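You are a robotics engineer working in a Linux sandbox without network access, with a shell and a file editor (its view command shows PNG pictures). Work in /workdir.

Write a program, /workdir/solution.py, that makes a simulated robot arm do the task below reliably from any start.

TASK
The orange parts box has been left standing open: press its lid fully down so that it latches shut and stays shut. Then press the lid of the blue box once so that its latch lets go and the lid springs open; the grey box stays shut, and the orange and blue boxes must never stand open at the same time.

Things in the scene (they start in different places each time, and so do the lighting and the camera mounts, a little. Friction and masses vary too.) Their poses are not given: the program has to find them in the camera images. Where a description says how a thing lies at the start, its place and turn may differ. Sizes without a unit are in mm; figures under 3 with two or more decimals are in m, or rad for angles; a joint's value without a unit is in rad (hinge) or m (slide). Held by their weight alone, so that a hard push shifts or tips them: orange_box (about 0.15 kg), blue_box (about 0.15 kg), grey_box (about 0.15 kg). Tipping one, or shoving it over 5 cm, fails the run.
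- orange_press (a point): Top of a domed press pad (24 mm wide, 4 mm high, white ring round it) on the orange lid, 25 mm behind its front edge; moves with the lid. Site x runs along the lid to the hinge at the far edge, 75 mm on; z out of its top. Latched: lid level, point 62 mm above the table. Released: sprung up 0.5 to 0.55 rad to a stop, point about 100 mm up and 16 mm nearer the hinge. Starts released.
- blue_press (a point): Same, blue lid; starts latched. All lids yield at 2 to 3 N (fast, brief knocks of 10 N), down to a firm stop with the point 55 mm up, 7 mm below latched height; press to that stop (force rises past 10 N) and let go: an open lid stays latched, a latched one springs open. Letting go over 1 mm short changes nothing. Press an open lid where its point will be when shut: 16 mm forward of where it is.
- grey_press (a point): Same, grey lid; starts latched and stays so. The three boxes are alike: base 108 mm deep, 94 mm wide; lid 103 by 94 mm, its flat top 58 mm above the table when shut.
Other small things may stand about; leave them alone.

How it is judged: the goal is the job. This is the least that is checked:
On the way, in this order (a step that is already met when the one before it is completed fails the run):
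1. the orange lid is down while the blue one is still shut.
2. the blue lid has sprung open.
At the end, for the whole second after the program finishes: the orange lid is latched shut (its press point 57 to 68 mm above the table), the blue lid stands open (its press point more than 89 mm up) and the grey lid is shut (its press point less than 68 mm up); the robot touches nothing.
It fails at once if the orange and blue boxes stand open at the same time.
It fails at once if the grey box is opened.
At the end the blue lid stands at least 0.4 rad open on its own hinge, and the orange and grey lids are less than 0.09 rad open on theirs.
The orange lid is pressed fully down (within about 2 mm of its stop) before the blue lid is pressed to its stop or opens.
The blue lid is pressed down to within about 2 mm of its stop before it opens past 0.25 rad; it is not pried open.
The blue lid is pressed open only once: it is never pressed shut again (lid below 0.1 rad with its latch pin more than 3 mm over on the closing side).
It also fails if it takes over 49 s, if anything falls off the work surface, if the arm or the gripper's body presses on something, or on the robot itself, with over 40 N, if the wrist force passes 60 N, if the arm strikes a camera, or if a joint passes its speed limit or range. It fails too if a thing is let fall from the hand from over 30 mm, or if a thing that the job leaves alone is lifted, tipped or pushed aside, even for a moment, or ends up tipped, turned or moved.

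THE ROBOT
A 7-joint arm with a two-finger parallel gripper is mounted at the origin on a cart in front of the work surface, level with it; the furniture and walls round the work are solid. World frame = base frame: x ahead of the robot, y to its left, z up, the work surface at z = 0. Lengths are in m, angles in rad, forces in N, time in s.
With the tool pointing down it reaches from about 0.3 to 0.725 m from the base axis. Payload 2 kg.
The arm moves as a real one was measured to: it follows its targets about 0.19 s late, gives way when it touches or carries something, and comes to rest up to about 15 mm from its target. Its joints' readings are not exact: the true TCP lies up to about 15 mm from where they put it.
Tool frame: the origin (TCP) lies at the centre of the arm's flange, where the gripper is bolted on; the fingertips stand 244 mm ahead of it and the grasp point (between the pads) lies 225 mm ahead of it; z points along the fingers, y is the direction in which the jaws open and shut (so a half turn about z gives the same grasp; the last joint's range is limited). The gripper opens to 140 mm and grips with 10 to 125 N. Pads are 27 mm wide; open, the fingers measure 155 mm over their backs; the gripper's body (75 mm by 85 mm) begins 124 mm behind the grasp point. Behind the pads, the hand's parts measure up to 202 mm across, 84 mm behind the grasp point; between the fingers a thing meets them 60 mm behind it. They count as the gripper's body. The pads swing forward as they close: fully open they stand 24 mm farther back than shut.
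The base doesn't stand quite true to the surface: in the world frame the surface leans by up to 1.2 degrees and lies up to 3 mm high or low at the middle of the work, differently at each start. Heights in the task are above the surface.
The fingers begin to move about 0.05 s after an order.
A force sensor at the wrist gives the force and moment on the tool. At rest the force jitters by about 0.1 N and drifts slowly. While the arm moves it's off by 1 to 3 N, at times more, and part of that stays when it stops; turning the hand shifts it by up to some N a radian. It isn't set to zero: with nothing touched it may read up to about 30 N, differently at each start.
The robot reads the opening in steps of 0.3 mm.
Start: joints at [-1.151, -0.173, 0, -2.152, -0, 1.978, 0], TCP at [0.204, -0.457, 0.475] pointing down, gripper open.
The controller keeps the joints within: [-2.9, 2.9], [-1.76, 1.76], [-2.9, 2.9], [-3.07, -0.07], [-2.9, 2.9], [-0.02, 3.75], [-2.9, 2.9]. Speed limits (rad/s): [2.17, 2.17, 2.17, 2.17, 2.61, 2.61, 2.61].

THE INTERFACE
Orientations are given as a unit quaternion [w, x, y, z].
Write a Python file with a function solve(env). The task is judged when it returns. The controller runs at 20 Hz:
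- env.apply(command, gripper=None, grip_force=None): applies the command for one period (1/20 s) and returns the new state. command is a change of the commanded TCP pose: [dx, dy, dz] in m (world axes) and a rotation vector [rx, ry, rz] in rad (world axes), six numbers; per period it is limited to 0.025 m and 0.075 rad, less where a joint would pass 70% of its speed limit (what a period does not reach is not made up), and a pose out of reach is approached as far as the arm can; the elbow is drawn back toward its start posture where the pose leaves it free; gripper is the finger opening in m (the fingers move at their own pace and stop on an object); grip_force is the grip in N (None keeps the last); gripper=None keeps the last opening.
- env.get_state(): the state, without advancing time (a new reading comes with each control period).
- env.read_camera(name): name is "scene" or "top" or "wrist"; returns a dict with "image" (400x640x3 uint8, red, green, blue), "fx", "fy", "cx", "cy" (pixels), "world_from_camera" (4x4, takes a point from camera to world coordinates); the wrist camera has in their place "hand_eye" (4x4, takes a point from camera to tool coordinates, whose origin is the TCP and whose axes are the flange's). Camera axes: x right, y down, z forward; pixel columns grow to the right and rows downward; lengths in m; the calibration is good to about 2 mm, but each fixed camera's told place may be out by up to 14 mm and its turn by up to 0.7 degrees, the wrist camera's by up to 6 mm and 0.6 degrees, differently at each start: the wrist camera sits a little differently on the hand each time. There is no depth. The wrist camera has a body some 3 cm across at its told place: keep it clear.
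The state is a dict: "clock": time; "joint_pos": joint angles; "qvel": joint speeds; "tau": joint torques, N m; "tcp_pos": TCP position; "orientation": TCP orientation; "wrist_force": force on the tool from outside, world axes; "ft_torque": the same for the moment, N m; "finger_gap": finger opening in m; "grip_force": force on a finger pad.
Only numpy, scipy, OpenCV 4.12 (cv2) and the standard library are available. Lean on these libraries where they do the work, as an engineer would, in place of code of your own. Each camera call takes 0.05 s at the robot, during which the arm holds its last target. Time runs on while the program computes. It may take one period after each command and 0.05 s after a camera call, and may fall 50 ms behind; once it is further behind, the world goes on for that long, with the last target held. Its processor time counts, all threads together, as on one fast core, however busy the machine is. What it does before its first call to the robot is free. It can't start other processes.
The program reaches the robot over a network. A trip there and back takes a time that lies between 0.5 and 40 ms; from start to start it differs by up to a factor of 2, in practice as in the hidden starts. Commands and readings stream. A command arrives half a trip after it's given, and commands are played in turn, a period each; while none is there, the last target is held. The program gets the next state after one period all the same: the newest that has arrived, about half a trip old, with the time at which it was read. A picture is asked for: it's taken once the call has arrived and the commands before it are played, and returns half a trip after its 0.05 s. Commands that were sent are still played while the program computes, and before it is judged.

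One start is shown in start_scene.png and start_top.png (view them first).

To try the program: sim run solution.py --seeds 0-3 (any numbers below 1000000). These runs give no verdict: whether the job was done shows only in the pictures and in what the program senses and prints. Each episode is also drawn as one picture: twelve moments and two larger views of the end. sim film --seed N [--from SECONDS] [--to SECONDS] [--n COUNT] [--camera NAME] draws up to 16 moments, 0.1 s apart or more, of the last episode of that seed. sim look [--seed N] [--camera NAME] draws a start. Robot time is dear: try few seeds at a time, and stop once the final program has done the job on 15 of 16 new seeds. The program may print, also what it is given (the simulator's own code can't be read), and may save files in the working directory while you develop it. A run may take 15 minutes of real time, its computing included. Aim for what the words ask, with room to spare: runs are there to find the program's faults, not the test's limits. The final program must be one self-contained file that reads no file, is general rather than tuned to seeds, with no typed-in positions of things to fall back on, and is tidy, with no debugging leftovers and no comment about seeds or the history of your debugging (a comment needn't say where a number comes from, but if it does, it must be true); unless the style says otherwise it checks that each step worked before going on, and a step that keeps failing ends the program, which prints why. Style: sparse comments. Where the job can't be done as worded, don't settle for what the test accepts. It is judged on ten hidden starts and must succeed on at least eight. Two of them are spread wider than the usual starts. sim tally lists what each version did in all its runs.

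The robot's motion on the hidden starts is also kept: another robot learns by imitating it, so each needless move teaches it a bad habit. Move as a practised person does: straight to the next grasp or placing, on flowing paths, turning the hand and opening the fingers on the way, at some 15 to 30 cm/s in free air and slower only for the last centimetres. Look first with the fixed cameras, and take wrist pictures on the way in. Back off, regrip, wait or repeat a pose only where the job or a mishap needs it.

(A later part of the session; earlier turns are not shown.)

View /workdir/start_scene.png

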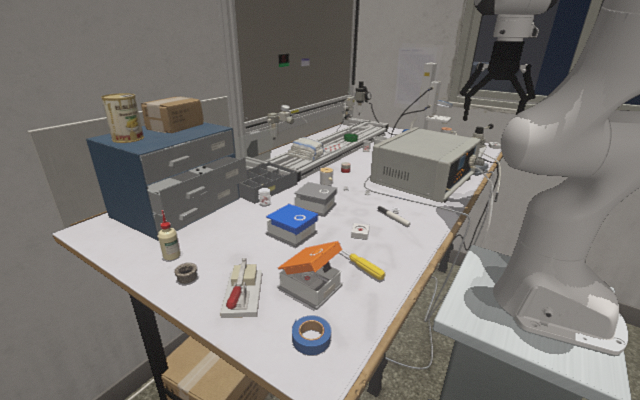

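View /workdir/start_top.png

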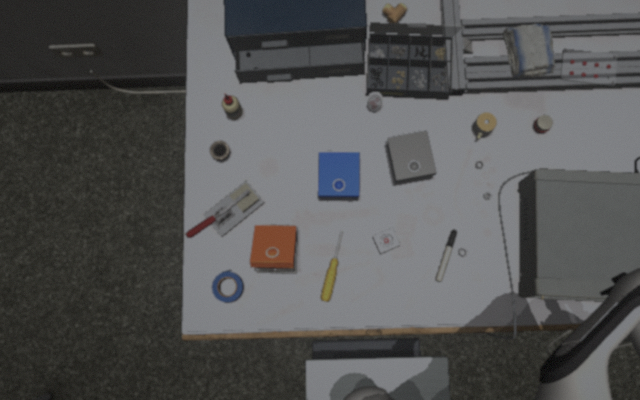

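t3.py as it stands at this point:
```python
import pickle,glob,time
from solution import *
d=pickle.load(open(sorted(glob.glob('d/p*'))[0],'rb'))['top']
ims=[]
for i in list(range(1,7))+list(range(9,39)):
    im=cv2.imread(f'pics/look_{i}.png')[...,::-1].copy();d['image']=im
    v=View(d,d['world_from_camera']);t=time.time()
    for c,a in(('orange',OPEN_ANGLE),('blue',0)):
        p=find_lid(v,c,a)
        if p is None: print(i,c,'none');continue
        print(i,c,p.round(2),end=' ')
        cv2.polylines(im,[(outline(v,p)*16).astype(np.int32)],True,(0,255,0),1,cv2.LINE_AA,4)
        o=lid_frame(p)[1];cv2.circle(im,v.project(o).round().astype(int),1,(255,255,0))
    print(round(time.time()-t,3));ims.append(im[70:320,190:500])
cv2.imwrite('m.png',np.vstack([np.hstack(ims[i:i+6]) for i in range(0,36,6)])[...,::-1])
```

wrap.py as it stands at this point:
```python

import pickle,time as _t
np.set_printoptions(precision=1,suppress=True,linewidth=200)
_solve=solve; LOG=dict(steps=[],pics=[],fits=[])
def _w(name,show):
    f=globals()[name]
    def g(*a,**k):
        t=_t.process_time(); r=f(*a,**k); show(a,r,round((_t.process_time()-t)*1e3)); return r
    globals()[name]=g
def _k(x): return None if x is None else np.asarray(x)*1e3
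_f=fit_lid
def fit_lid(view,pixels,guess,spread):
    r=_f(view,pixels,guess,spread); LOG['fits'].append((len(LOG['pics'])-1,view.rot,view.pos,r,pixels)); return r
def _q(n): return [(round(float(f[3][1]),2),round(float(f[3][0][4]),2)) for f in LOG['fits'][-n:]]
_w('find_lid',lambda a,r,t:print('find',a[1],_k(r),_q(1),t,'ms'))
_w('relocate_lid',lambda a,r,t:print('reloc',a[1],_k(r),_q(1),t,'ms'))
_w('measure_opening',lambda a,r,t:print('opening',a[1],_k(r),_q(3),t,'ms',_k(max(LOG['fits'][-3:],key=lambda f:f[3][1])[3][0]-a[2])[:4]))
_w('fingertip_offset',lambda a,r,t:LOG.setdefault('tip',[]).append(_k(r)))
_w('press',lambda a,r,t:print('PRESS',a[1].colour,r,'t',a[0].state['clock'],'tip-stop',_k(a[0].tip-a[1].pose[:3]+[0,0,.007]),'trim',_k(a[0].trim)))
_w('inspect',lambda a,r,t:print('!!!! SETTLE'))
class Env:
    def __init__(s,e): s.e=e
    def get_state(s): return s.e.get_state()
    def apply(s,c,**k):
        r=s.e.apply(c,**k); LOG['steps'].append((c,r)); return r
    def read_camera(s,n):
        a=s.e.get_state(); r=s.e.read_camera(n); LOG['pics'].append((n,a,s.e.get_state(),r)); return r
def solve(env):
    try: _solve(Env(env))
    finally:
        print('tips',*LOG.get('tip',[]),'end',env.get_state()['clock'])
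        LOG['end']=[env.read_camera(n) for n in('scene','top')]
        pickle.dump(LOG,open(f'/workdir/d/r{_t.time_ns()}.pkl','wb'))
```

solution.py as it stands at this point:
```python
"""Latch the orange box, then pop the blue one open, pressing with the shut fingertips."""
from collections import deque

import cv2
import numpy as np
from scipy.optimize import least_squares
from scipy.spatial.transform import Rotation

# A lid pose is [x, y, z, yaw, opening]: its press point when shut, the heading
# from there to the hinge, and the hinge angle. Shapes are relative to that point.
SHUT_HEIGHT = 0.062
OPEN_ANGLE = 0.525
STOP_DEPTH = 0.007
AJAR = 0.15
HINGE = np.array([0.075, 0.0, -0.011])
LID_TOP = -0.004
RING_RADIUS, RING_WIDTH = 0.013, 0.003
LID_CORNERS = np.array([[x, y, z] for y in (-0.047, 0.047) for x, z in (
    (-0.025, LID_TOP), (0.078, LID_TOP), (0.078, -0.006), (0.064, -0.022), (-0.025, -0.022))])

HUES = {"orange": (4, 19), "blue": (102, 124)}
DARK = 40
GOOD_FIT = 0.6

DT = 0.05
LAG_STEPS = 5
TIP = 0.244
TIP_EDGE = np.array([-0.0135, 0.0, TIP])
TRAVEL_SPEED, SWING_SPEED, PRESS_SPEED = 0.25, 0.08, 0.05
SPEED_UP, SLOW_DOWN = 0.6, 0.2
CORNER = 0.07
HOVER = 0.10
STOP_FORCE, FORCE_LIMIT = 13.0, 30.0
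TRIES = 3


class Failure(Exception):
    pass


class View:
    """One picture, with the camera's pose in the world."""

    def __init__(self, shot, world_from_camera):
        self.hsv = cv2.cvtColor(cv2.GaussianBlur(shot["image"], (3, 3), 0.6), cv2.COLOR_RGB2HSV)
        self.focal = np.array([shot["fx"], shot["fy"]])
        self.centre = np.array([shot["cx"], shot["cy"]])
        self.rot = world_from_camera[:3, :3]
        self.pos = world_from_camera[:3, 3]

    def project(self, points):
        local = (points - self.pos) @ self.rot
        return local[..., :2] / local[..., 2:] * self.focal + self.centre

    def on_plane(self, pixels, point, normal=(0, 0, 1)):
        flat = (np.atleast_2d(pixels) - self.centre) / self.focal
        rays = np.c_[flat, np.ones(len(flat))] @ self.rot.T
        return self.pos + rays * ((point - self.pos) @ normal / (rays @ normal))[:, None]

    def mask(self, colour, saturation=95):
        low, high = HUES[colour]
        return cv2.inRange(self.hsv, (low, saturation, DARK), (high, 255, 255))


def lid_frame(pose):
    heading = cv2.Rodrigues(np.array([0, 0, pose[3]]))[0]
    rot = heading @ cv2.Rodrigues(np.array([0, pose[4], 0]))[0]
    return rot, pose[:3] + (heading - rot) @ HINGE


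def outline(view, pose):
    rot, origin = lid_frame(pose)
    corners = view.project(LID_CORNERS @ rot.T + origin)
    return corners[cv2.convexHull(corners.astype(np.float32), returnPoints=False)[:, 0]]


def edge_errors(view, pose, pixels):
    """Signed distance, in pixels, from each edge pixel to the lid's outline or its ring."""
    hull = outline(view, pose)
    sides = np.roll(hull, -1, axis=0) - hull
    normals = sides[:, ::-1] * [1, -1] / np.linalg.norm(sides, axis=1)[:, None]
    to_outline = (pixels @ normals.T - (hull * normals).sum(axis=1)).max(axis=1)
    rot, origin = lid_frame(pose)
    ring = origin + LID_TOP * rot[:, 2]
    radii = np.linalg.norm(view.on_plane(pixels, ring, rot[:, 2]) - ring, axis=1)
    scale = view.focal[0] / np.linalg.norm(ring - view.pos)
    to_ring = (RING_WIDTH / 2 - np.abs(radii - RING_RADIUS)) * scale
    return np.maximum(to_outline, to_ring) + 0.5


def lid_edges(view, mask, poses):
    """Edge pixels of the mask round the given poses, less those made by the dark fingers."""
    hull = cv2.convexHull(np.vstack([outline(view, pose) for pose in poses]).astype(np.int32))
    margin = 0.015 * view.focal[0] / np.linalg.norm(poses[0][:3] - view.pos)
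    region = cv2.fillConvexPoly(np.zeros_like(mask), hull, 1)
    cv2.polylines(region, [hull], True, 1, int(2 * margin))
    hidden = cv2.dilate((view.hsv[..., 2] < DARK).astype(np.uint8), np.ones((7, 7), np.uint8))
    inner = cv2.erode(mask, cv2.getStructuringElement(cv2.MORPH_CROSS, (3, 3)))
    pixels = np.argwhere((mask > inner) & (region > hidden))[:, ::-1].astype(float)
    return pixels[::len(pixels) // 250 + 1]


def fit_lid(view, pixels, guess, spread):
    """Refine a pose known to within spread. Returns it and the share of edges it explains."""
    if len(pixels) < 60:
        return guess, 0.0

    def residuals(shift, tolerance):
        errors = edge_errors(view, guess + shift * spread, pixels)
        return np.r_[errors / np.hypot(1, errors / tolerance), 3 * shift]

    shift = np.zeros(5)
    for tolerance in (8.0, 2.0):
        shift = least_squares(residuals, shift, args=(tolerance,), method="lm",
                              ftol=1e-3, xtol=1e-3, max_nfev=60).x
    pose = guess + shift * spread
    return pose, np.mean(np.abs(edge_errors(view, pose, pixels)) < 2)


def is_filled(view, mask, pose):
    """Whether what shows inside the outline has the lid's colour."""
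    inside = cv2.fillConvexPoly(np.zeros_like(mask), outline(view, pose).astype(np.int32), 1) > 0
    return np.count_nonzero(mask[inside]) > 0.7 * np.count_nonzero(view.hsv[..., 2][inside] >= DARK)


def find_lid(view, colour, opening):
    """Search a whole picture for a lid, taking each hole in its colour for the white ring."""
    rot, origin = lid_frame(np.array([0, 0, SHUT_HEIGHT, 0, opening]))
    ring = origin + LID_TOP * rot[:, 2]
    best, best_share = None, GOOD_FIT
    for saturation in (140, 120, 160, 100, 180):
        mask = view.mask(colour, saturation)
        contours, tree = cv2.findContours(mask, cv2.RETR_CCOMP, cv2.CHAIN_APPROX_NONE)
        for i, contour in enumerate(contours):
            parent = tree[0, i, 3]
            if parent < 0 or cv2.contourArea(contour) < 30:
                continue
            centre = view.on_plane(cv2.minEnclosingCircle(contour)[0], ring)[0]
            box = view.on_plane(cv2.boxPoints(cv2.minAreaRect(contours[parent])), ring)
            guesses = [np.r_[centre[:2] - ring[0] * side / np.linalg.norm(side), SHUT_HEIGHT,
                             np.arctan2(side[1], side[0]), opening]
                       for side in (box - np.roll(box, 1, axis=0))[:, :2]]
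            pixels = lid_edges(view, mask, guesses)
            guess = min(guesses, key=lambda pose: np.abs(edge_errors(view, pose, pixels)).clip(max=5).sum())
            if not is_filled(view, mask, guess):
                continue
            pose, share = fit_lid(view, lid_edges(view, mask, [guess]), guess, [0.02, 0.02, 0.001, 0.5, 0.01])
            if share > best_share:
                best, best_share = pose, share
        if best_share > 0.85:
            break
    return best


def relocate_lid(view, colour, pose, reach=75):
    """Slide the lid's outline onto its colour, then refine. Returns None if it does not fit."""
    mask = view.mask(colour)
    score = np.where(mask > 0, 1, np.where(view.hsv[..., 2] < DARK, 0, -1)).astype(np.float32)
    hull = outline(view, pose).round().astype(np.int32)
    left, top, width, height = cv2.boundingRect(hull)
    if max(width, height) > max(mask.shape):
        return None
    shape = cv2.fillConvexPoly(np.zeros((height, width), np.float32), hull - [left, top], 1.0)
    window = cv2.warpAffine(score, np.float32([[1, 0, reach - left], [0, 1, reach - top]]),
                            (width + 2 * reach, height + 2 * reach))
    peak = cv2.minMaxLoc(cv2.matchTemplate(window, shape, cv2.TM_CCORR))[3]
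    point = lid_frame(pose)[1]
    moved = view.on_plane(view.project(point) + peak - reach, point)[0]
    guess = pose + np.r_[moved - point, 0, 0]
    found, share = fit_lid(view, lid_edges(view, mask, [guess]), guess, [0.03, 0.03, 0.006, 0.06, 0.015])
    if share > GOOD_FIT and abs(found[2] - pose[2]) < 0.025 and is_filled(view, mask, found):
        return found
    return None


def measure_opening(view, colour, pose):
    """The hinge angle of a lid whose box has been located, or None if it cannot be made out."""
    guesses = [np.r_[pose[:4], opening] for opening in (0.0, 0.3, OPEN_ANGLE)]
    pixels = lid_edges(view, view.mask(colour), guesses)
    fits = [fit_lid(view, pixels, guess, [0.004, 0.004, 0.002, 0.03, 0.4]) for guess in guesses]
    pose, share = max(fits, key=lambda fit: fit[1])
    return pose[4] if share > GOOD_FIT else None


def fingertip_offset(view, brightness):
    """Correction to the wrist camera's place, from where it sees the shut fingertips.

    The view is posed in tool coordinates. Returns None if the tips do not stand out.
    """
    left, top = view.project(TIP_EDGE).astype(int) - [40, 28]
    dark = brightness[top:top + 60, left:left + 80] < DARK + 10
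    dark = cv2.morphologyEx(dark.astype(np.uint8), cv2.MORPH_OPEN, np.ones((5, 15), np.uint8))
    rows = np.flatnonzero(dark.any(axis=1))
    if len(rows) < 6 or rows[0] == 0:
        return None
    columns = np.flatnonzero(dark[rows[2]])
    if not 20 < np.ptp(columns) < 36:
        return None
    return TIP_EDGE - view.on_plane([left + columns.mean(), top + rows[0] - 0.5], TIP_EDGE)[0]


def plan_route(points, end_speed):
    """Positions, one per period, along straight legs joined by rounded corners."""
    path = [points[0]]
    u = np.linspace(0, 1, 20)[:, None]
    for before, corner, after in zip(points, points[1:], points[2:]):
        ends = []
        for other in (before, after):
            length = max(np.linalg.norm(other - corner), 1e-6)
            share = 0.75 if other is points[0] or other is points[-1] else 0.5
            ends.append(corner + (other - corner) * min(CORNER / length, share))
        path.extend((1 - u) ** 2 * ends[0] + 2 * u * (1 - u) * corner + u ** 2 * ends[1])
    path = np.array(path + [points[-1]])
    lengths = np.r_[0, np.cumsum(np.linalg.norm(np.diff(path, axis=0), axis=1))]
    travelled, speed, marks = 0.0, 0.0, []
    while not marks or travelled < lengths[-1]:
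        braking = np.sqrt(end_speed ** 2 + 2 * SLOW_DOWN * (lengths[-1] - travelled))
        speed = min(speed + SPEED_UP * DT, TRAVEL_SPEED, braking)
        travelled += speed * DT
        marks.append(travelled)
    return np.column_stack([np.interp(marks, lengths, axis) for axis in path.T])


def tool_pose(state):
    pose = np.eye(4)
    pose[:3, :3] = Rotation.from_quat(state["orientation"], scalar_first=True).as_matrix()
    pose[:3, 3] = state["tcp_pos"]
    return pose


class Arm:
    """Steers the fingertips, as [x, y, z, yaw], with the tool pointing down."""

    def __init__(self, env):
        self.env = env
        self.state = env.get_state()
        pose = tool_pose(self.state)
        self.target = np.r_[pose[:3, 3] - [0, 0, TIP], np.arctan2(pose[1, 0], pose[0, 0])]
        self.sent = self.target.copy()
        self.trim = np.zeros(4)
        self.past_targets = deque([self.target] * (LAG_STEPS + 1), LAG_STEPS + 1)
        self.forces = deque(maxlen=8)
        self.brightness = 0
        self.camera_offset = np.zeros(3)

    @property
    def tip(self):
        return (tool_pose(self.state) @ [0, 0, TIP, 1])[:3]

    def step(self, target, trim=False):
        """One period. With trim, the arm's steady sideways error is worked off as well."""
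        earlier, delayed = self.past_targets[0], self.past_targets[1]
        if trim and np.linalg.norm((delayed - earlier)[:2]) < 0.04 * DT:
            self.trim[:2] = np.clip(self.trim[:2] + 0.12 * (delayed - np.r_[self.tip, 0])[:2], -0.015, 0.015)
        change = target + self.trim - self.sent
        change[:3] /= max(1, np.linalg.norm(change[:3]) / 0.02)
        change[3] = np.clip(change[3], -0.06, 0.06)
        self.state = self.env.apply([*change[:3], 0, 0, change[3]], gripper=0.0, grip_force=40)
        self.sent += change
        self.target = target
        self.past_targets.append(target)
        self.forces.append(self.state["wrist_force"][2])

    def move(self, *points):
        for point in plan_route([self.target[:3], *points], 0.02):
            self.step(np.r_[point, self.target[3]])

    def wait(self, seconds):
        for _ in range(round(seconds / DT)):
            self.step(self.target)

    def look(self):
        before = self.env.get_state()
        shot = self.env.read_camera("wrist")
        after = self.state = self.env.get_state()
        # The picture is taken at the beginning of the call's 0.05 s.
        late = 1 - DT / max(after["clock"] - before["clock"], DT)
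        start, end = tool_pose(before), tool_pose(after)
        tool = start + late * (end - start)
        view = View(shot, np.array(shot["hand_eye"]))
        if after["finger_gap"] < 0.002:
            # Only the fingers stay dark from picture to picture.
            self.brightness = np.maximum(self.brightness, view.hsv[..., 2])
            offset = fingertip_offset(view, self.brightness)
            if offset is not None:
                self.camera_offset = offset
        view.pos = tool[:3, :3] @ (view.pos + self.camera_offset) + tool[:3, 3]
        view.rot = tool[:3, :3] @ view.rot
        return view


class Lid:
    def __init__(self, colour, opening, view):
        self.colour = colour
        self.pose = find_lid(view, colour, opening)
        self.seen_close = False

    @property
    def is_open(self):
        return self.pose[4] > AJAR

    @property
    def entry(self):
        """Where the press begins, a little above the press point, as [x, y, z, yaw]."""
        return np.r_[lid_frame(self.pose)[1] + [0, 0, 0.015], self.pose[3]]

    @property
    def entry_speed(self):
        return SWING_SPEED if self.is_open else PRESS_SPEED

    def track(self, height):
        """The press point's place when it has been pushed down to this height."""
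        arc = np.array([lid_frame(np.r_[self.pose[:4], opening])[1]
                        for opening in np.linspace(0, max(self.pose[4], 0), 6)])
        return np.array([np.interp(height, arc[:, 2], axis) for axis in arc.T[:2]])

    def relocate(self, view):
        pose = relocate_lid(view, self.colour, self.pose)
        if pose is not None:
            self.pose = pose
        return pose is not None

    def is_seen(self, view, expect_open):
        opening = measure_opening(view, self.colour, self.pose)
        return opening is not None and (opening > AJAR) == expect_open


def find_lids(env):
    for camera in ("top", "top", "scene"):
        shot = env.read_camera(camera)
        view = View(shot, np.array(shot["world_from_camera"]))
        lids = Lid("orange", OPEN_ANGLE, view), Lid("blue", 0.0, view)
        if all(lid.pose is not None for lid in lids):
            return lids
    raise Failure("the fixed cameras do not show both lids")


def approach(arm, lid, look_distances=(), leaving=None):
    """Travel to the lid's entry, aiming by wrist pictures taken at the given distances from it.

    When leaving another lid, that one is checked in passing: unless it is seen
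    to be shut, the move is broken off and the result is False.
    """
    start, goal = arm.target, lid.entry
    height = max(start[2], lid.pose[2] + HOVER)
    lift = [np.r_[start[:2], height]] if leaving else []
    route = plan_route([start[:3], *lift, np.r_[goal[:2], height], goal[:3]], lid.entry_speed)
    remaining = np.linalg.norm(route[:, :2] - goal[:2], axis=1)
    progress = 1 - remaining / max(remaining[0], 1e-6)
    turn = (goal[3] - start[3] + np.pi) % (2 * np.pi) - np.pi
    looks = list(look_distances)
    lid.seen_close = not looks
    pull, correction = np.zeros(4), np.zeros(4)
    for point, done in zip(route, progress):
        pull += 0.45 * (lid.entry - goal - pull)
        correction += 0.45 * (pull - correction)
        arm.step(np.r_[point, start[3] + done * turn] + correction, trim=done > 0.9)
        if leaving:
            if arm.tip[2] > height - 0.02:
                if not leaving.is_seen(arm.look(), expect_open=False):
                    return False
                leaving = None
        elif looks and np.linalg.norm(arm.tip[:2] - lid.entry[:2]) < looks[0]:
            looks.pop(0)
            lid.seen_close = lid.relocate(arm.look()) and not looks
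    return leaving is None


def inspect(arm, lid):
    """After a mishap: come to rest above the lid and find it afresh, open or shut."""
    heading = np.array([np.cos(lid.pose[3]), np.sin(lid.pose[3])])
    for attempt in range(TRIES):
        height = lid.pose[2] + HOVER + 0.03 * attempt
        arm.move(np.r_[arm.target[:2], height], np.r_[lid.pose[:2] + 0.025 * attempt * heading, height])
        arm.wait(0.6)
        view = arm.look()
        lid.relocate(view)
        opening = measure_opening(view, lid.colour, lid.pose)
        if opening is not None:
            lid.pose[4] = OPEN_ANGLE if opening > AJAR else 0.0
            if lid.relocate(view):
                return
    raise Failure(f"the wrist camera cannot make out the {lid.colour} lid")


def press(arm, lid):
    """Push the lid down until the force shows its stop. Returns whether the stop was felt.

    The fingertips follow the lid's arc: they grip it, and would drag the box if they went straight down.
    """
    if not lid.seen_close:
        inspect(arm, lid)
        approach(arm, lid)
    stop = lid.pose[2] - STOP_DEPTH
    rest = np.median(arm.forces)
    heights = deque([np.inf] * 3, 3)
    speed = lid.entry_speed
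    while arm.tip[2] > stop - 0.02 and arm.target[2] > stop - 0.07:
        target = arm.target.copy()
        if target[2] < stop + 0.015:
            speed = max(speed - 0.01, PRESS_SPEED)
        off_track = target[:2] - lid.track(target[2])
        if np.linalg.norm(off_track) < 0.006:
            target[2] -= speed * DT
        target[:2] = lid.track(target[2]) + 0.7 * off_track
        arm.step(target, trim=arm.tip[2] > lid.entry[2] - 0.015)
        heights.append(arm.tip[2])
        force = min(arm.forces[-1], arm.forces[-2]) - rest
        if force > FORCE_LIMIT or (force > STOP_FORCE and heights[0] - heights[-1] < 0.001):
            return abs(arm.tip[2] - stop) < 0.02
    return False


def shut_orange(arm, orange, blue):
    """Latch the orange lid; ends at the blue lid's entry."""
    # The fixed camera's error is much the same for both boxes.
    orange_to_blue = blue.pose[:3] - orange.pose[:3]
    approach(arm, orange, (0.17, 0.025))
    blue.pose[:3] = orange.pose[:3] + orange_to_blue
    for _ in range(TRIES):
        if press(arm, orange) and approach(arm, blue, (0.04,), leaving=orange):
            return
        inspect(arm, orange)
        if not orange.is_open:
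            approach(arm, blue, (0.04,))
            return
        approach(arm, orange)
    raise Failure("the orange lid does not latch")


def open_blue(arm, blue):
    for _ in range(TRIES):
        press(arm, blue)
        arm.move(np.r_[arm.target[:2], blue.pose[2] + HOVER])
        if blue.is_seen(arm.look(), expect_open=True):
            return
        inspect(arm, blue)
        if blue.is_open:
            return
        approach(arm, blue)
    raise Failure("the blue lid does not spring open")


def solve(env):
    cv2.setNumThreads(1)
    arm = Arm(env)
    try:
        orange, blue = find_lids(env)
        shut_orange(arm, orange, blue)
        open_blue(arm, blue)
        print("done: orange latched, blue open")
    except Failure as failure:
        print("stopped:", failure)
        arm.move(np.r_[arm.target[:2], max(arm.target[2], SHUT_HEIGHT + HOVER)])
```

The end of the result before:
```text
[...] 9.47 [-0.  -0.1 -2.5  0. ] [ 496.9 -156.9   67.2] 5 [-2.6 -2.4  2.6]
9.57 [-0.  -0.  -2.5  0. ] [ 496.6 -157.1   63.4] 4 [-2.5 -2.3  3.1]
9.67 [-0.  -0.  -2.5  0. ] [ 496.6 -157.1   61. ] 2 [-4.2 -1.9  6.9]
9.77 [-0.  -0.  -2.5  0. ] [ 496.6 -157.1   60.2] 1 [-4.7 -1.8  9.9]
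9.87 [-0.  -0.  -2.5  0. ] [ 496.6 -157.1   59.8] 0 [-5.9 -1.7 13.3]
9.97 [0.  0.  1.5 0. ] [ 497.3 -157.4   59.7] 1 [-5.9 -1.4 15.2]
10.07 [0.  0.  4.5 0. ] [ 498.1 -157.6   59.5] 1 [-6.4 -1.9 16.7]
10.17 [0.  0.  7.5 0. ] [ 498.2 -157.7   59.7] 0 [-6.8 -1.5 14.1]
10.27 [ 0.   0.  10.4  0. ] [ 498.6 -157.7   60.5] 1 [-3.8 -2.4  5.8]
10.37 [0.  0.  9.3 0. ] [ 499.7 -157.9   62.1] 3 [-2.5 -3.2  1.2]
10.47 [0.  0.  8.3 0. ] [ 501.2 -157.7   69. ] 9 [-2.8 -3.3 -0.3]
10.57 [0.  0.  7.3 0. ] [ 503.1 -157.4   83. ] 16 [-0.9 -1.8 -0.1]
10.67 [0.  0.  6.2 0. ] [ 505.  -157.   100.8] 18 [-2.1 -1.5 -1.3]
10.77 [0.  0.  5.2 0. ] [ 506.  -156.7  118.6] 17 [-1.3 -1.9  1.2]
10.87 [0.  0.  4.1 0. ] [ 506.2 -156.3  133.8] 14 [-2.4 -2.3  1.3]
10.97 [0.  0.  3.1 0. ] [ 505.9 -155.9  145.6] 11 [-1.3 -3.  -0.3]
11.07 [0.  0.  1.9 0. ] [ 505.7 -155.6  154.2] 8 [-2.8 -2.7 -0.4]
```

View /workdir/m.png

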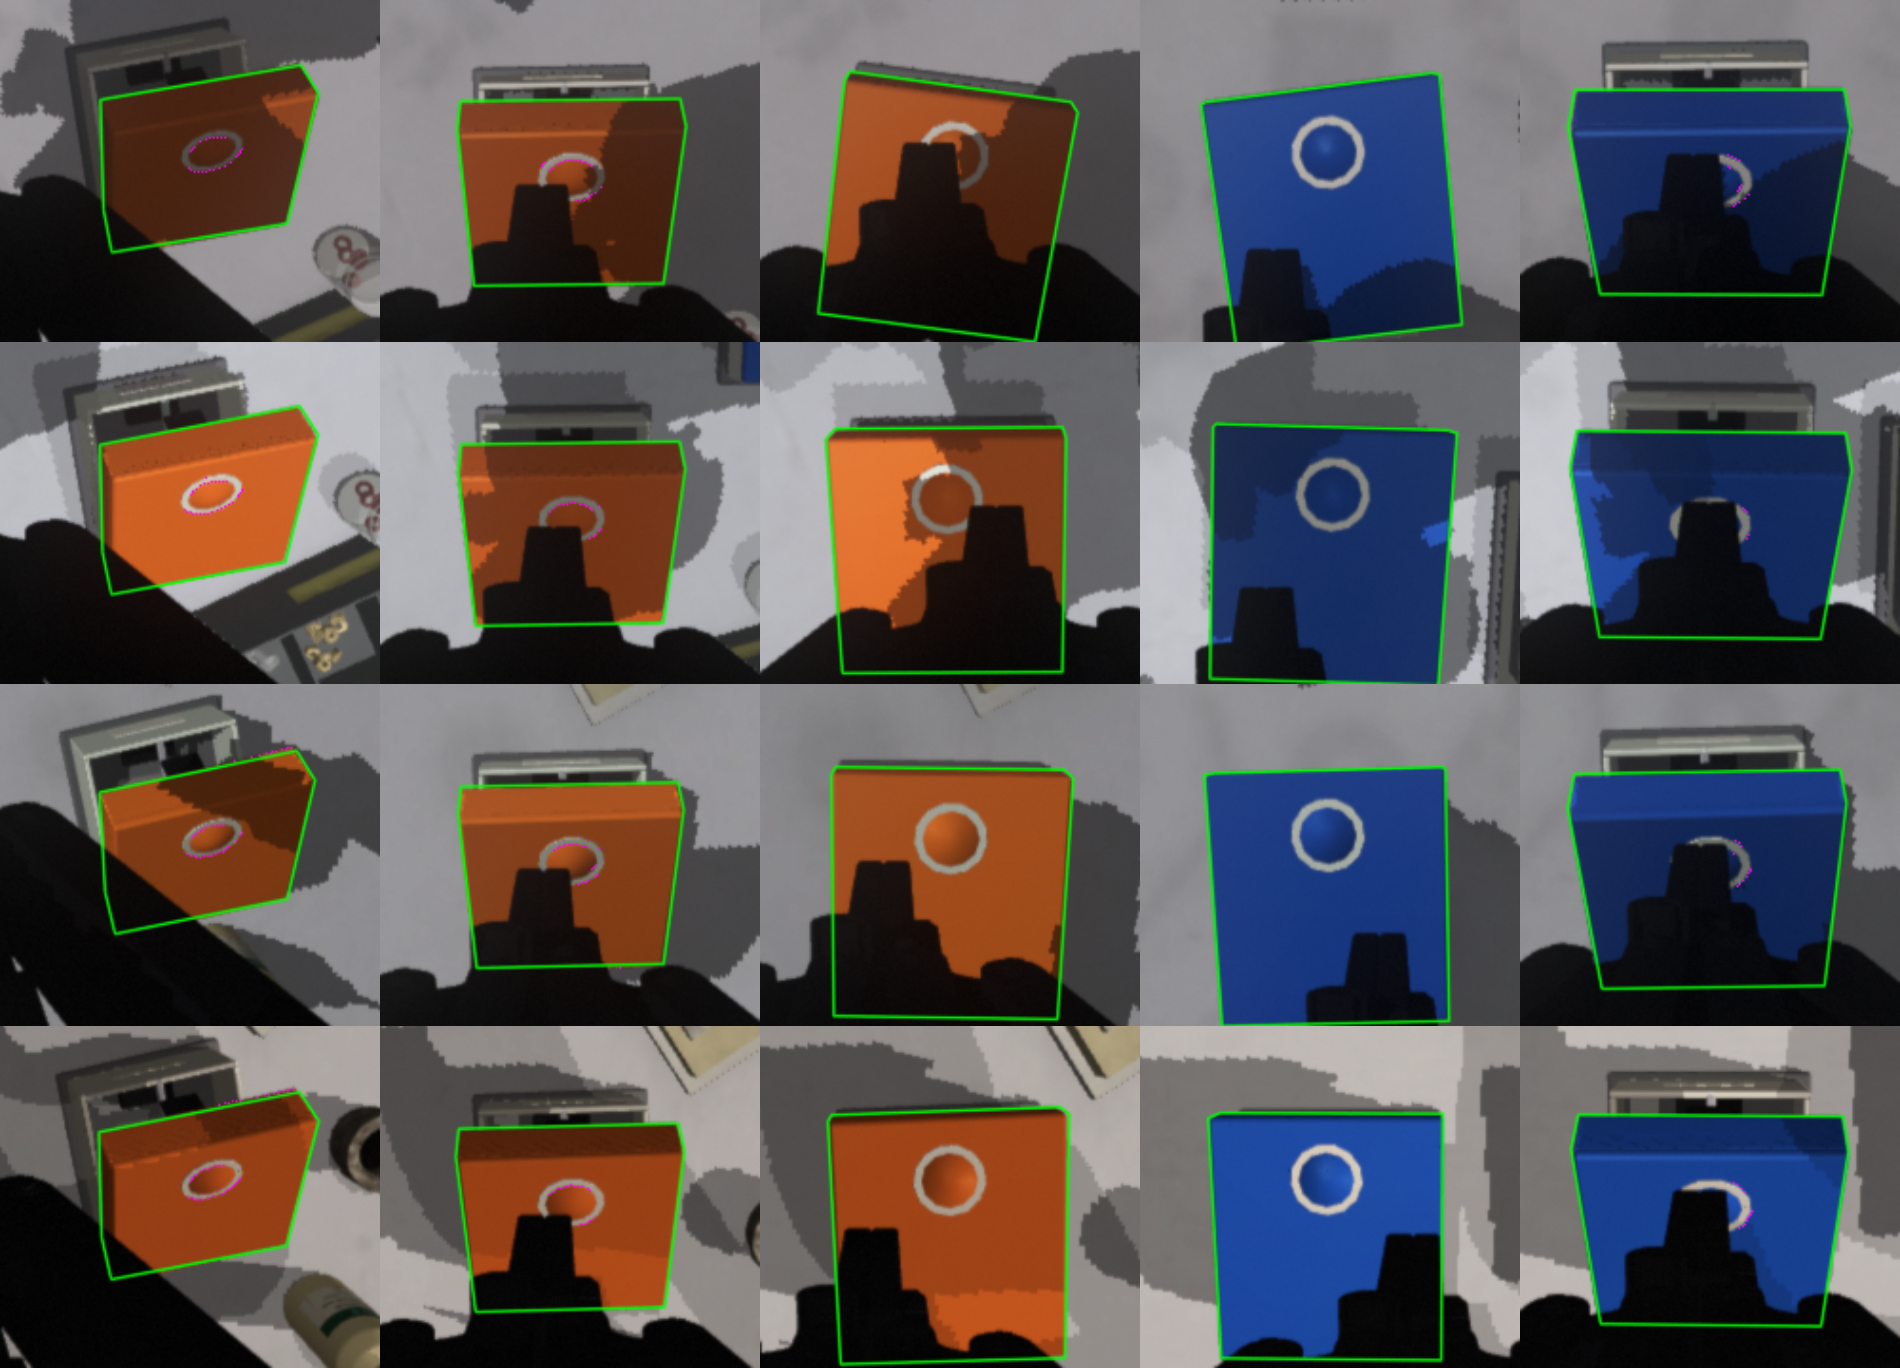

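```bash
cd /workdir; cat > t4.py <<'E'
import pickle,glob,solution as S
from solution import *
np.set_printoptions(precision=1,suppress=True,linewidth=200)
D=[]
for f in sorted(glob.glob('d/r*'))[-6:]:
    d=pickle.load(open(f,'rb'))
    for i,(n,a,b,c) in enumerate(d['pics']):
        fs=[x for x in d['fits'] if x[0]==i]
        if n!='wrist' or not fs: continue
        _,R,p,(pose,q),px=max(fs,key=lambda x:x[3][1])
        v=View(c,np.eye(4));v.rot,v.pos=R,p;D.append((v,pose,px))
def res(x):
    sk,xs,rr,rw,fr,bk,pl,rz=x[:8]
    S.LID_CORNERS=np.array([[X,y,z] for y in(-.047,.047) for X,z in((fr,-.004),(bk,-.004),(bk,pl),(xs,sk),(fr,sk))]);S.RING_RADIUS=rr;S.RING_WIDTH=rw;S.LID_TOP=rz
    return np.concatenate([np.r_[edge_errors(v,x[8+5*k:13+5*k],e),(x[12+5*k]-(.525 if p[4]>.2 else 0))*200] for k,(v,p,e) in enumerate(D)])
x0=np.r_[-.022,.064,.013,.003,-.025,.078,-.006,-.004,np.concatenate([p for v,p,e in D])]
x=least_squares(res,x0,loss='cauchy',x_scale=.001,max_nfev=25).x
print(x[:8]*1e3);print(((x-x0)[8:].reshape(-1,5)*1e3)[-15:]);print(np.percentile(abs(res(x)),[50,90,99]),np.percentile(abs(res(x0)),[50,90,99]))
E
python3 t4.py
```

```text
[-25.2  60.2  12.7   3.3 -24.6  78.5  -4.1  -2.4]
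[[  2.5   0.2  -4.2   0.3  16.6]
 [  0.5  -0.2  -2.4  -2.8  27.4]
 [  0.3  -0.4   0.2   4.1 -27. ]
 [ -0.2   0.1  -0.7   0.7  14.8]
 [  2.6  -1.2   0.7   0.3 -21.5]
 [  2.    1.1  -2.4  18.5   3.4]
 [  1.4   0.2  -1.6   5.   12.8]
 [  0.   -0.    0.6  -0.7 -17.5]
 [ -0.4   0.1   0.4  -2.4   1.3]
 [  2.6   1.1   3.    6.5 -31.9]
 [  1.3   0.3  -1.4  17.4   4.9]
 [  1.1   0.   -2.1   6.3  16.9]
 [  0.2   0.   -1.5   5.4   4. ]
 [ -0.3   0.1   1.3   1.7 -14.4]
 [  2.1   0.2   0.1  -3.7  -7.4]]
[0.3 0.8 9.7] [ 0.4  2.1 17.6]
```

```bash
cd /workdir; python3 - <<'E'
s=open('solution.py').read()
def rep(a,b):
    global s
    assert a in s,a
    s=s.replace(a,b)
rep('''LID_TOP = -0.004
RING_RADIUS, RING_WIDTH = 0.013, 0.003
''','''RING_RADIUS, RING_WIDTH, RING_LEVEL = 0.0127, 0.0033, -0.0025
''')
rep("(-0.025, LID_TOP), (0.078, LID_TOP), (0.078, -0.006), (0.064, -0.022), (-0.025, -0.022)","(-0.025, -0.004), (0.078, -0.004), (0.060, -0.025), (-0.025, -0.025)")
rep("LID_TOP","RING_LEVEL")
rep("[-0.0135, 0.0, TIP])","[-0.0105, 0.0, TIP])  # the edge of the shut tips that the wrist camera sees")
open('solution.py','w').write(s)
E
python3 t3.py | grep -c none; cat solution.py wrap.py > dev.py; sim run dev.py --seeds 11; sim run dev.py --seeds 100-102
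```

```text
0
seed 11: ran (11.68 s, 0.05 s of it while the program computed)
  peaks (forces smoothed over 0.04 s; joint_speed as a share of its limit): {'wrist_N': 19.93, 'joint_speed': 0.34}
  printed:
    find orange [387.1 187.6  61.9 218.9 529.7] [(0.98, 0.53)] 11 ms
    find blue [ 586.3 -125.1   61.8 -178.3    0.2] [(1.0, 0.0)] 12 ms
    reloc orange [419.5 186.6  53.7 214.1 519.5] [(0.97, 0.52)] 15 ms
    reloc orange [418.4 187.1  55.7 210.1 524.5] [(1.0, 0.52)] 8 ms
    PRESS orange True t 5.075 tip-stop [2.8 0.9 2.8] trim [ 1.3 -0.   0.   0. ]
    opening orange 2.323794011173128 [(1.0, 0.0), (1.0, 0.0), (1.0, 0.0)] 25 ms [ 8.3 -0.8  1.   6.6]
    reloc blue [ 615.3 -138.6   58.6 -180.3   -4.6] [(0.99, -0.0)] 11 ms
    PRESS blue True t 8.95 tip-stop [1.3 0.6 3.9] trim [6.1 2.6 0.  0. ]
    opening blue 545.9464680063599 [(0.99, 0.55), (0.99, 0.55), (0.99, 0.55)] 47 ms [  4.4   4.6   1.9 -24.8]
    done: orange latched, blue open
    tips [-2.   3.3  0. ] [-2.   3.3  0. ] [-2.   3.3  0. ] [-2.   3.3  0. ] [-2.   3.3  0. ] end 10.2667
seed 11 drawn, picture: /workdir/pics/film_10_11.png
1 run
seed 100: ran (10.39 s, 0.05 s of it while the program computed)
  peaks (forces smoothed over 0.04 s; joint_speed as a share of its limit): {'wrist_N': 19.71, 'joint_speed': 0.31}
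  printed:
    find orange [ 620.7 -140.1   61.9 -456.4  529.7] [(0.84, 0.53)] 12 ms
    find blue [521.8  89.6  61.8 121.   -0.7] [(1.0, -0.0)] 31 ms
    reloc orange [ 638.2 -132.6   55.1 -408.6  529.3] [(1.0, 0.53)] 12 ms
    reloc orange [ 635.9 -131.7   54.7 -413.1  532.9] [(0.99, 0.53)] 11 ms
    PRESS orange True t 4.475 tip-stop [ 3.1 -2.7  6.3] trim [ 2.  -3.1  0.   0. ]
    opening orange 73.11734340349133 [(0.95, 0.07), (0.95, 0.08), (0.49, 0.47)] 31 ms [ 3.8 -0.3  1.6 42.9]
    reloc blue [537.3 107.7  55.  108.4  -0.3] [(1.0, -0.0)] 12 ms
    PRESS blue True t 7.7583 tip-stop [-0.1 -0.8  6.7] trim [1.1 2.  0.  0. ]
    opening blue 584.5431682496824 [(0.98, 0.58), (0.96, 0.59), (0.96, 0.6)] 38 ms [ 3.  -1.7  1.4  8.2]
    done: orange latched, blue open
    tips [-2.   0.6  0. ] [-2.   0.6  0. ] [-2.   0.6  0. ] [-2.   0.6  0. ] [-2.   0.6  0. ] end 8.975
seed 101: ran (10.21 s, 0.11 s of it while the program computed)
  peaks (forces smoothed over 0.04 s; joint_speed as a share of its limit): {'wrist_N': 20.43, 'joint_speed': 0.21}
  printed:
    find orange [ 553.2 -135.3   61.9 -327.4  527.5] [(0.92, 0.53)] 10 ms
    find blue [ 545.5   13.4   61.9 -107.9   -0.3] [(1.0, -0.0)] 8 ms
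    reloc orange [ 560.9 -143.3   64.5 -318.4  511. ] [(1.0, 0.51)] 12 ms
    reloc orange [ 561.7 -144.    65.2 -324.7  510.8] [(1.0, 0.51)] 11 ms
    PRESS orange True t 4.3917 tip-stop [-0.3  0.5 -1.4] trim [ 1.2 -3.5  0.   0. ]
    opening orange 2.434790769955803 [(0.98, 0.0), (0.98, 0.01), (0.97, 0.01)] 49 ms [ 3.8 -1.1  0.5 25.2]
    reloc blue [554.3   9.3  62.4 -97.7 -10.3] [(1.0, -0.01)] 12 ms
    PRESS blue True t 7.4833 tip-stop [-0.1  0.6 -0. ] trim [ 1.4 -0.   0.   0. ]
    opening blue 535.5891286611073 [(1.0, 0.54), (1.0, 0.54), (0.99, 0.54)] 46 ms [ 2.4 -0.9  1.   6.5]
    done: orange latched, blue open
    tips [-1.5  1.2  0. ] [-1.5  1.2  0. ] [-1.5  1.2  0. ] [-1.5  1.2  0. ] [-1.5  1.2  0. ] end 8.8
seed 102: ran (11.14 s, 0.11 s of it while the program computed)
  peaks (forces smoothed over 0.04 s; joint_speed as a share of its limit): {'wrist_N': 19.47, 'joint_speed': 0.24}
  printed:
    find orange [575.8 141.3  61.9 503.8 527.4] [(0.93, 0.53)] 25 ms
    find blue [ 620.4  -75.    61.9 -159.2    0. ] [(1.0, 0.0)] 24 ms
    reloc orange [574.1 126.3  56.8 504.7 531.4] [(1.0, 0.53)] 15 ms
    reloc orange [573.9 126.9  56.6 507.9 530. ] [(1.0, 0.53)] 10 ms
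    PRESS orange True t 5.2417 tip-stop [1.7 0.6 4.8] trim [ 2.6 -1.8  0.   0. ]
    opening orange -20.600080574123254 [(1.0, -0.02), (1.0, -0.02), (0.69, 0.12)] 42 ms [ 5.4 -1.2  0.3 44. ]
    reloc blue [ 615.1  -93.9   54.1 -166.7   -2.8] [(1.0, -0.0)] 10 ms
    PRESS blue True t 8.4667 tip-stop [ 0.2 -1.4  5.1] trim [1.9 5.1 0.  0. ]
    opening blue 525.7549750556678 [(0.26, 0.37), (1.0, 0.53), (1.0, 0.53)] 31 ms [  2.7   3.2   0.7 -26.6]
    done: orange latched, blue open
    tips [5.8 0.4 0. ] [5.8 0.4 0. ] [5.8 0.4 0. ] [5.8 0.4 0. ] [5.8 0.4 0. ] end 9.7333
seed 100 drawn, picture: /workdir/pics/film_13_100.png
seed 101 drawn, picture: /workdir/pics/film_13_101.png
seed 102 drawn, picture: /workdir/pics/film_13_102.png
3 run
```

```bash
cd /workdir; python3 - <<'E'
s=open('solution.py').read()
def rep(a,b):
    global s
    assert s.count(a)==1,a
    s=s.replace(a,b)
a=s.index("def measure_opening");b=s.index("def fingertip_offset")
s=s[:a]+'''def measure_opening(view, colour, pose, expected):
    """The hinge angle of a lid whose box has been located, or None if it cannot be made out."""
    guesses = [np.r_[pose[:4], opening] for opening in (expected, OPEN_ANGLE / 2, OPEN_ANGLE - expected)]
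    pixels = lid_edges(view, view.mask(colour), guesses)
    best, best_share = None, GOOD_FIT
    for guess in guesses:
        found, share = fit_lid(view, pixels, guess, [0.004, 0.004, 0.002, 0.03, 0.4])
        if share > best_share:
            best, best_share = found[4], share
        if best_share > CLEAR_FIT:
            break
    return best


'''+s[b:]
rep("GOOD_FIT = 0.6","GOOD_FIT, CLEAR_FIT = 0.6, 0.88")
rep("best_share > 0.85","best_share > CLEAR_FIT")
rep("measure_opening(view, self.colour, self.pose)","measure_opening(view, self.colour, self.pose, OPEN_ANGLE if expect_open else 0.0)")
rep("measure_opening(view, lid.colour, lid.pose)","measure_opening(view, lid.colour, lid.pose, lid.pose[4])")
open('solution.py','w').write(s)
w=open('wrap.py').read()
w=w.replace("_q(3),t,'ms',_k(max(LOG['fits'][-3:],","_q(1),t,'ms',_k(max(LOG['fits'][-1:],")
open('wrap.py','w').write(w)
E
cat > fault1.py <<'E'

_p=press;_done=set()
def press(arm,lid):
    if lid.colour in _done: return _p(arm,lid)
    _done.add(lid.colour);print('FAULT short press')
    while arm.target[2]>lid.pose[2]+(.012 if lid.is_open else .004):
        t=arm.target.copy();t[2]-=.003;t[:2]=lid.track(t[2]);arm.step(t)
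    arm.wait(.3);return True
E
cat > fault2.py <<'E'

_r=relocate_lid;_n={'orange':2,'blue':1}
def relocate_lid(view,colour,pose):
    _n[colour]-=1
    return None if _n[colour]>=0 else _r(view,colour,pose)
E
cat solution.py wrap.py fault1.py > f1.py; cat solution.py wrap.py fault2.py > f2.py; sim run f1.py --seeds 100; sim run f2.py --seeds 1
```

```text
seed 100: ran (17.74 s, 0.05 s of it while the program computed)
  peaks (forces smoothed over 0.04 s; joint_speed as a share of its limit): {'wrist_N': 19.47, 'joint_speed': 0.31}
  printed:
    find orange [ 620.7 -140.1   61.9 -456.4  529.7] [(0.84, 0.53)] 12 ms
    find blue [521.8  89.6  61.8 121.   -0.7] [(1.0, -0.0)] 28 ms
    reloc orange [ 638.2 -132.6   55.1 -408.6  529.3] [(1.0, 0.53)] 12 ms
    reloc orange [ 635.9 -131.7   54.7 -413.1  532.9] [(0.99, 0.53)] 12 ms
    FAULT short press
    opening orange 587.8124744642756 [(1.0, 0.59)] 8 ms [ 1.7  1.2  2.1 32.2]
    reloc orange [ 639.5 -135.2   62.  -398.5  532.4] [(1.0, 0.53)] 11 ms
    opening orange 523.3790620646844 [(1.0, 0.52)] 8 ms [ 0.4 -0.2  0.7  1.8]
    reloc orange [ 639.9 -135.4   63.  -396.1  522.7] [(1.0, 0.52)] 8 ms
    !!!! SETTLE
    PRESS orange True t 8.6083 tip-stop [ 3.6  0.7 -2. ] trim [7.6 2.5 0.  0. ]
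    opening orange 11.474037755291395 [(1.0, 0.01)] 10 ms [ 10.    3.6   1.2 -30.3]
    reloc blue [537.1 107.   55.9 110.3  -0.1] [(1.0, -0.0)] 12 ms
    FAULT short press
    opening blue 43.97804464631774 [(0.99, 0.04)] 32 ms [ 1.8 -2.   0.8  9.2]
    reloc blue [539.5 105.   59.6 111.4   0.6] [(1.0, 0.0)] 11 ms
    opening blue 0.35962635665304127 [(1.0, 0.0)] 7 ms [-0.   0.   0.2  0.3]
    reloc blue [539.5 105.   59.9 112.   -0.3] [(1.0, -0.0)] 12 ms
    !!!! SETTLE
    PRESS blue True t 15.0583 tip-stop [-1.5  0.5  1.8] trim [0.6 3.6 0.  0. ]
    opening blue 542.5707430736877 [(1.0, 0.54)] 8 ms [3.7 0.4 0.6 3.7]
    done: orange latched, blue open
    tips [-2.   0.6  0. ] [-2.   0.6  0. ] [-2.   0.6  0. ] [-2.   0.6  0. ] [-2.   0.6  0. ] [-2.   0.6  0. ] [-2.   0.6  0. ] [-2.   0.6  0. ] [-2.   0.6  0. ] end 16.325
seed 100 drawn, picture: /workdir/pics/film_14_100.png
1 run
seed 1: ran (15.43 s)
  peaks (forces smoothed over 0.04 s; joint_speed as a share of its limit): {'wrist_N': 20.41, 'joint_speed': 0.28}
  printed:
    find orange [ 398.   -58.3   61.9 -365.3  529.6] [(0.98, 0.53)] 10 ms
    find blue [ 578.9  236.4   61.8 -383.    -1.1] [(0.98, -0.0)] 12 ms
    reloc orange [ 416.8  -85.3   66.8 -378.4  531.5] [(1.0, 0.53)] 11 ms
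    opening orange 535.4269473898762 [(1.0, 0.54)] 8 ms [-0.3  0.1  0.1  0.3]
    reloc orange [ 417.   -85.3   67.5 -378.3  525.9] [(1.0, 0.53)] 8 ms
    !!!! SETTLE
    PRESS orange True t 6.35 tip-stop [ 2.8  0.4 -3.6] trim [ 1.8 -2.1  0.   0. ]
    opening orange 5.626538873661392 [(1.0, 0.01)] 10 ms [ 6.8 -1.9 -0.   8.5]
    reloc blue [ 604.8  213.4   62.  -392.    -6.8] [(1.0, -0.01)] 14 ms
    opening blue -21.042514491721747 [(1.0, -0.02)] 8 ms [ 0.  -0.   0.6  0. ]
    reloc blue [ 604.8  213.4   61.9 -392.3   -6. ] [(1.0, -0.01)] 12 ms
    !!!! SETTLE
    PRESS blue True t 12.7417 tip-stop [-0.4  1.4 -0.9] trim [-0.4  5.   0.   0. ]
    opening blue 499.02641251660185 [(1.0, 0.5)] 10 ms [  3.6   0.    0.7 -14.2]
    done: orange latched, blue open
    tips [-0.9 -3.5  0. ] [-0.9 -3.5  0. ] [-0.9 -3.5  0. ] [-0.9 -3.5  0. ] [-0.9 -3.5  0. ] [-0.9 -3.5  0. ] [-0.9 -3.5  0. ] end 14.0083
seed 1 drawn, picture: /workdir/pics/film_15_1.png
1 run
```

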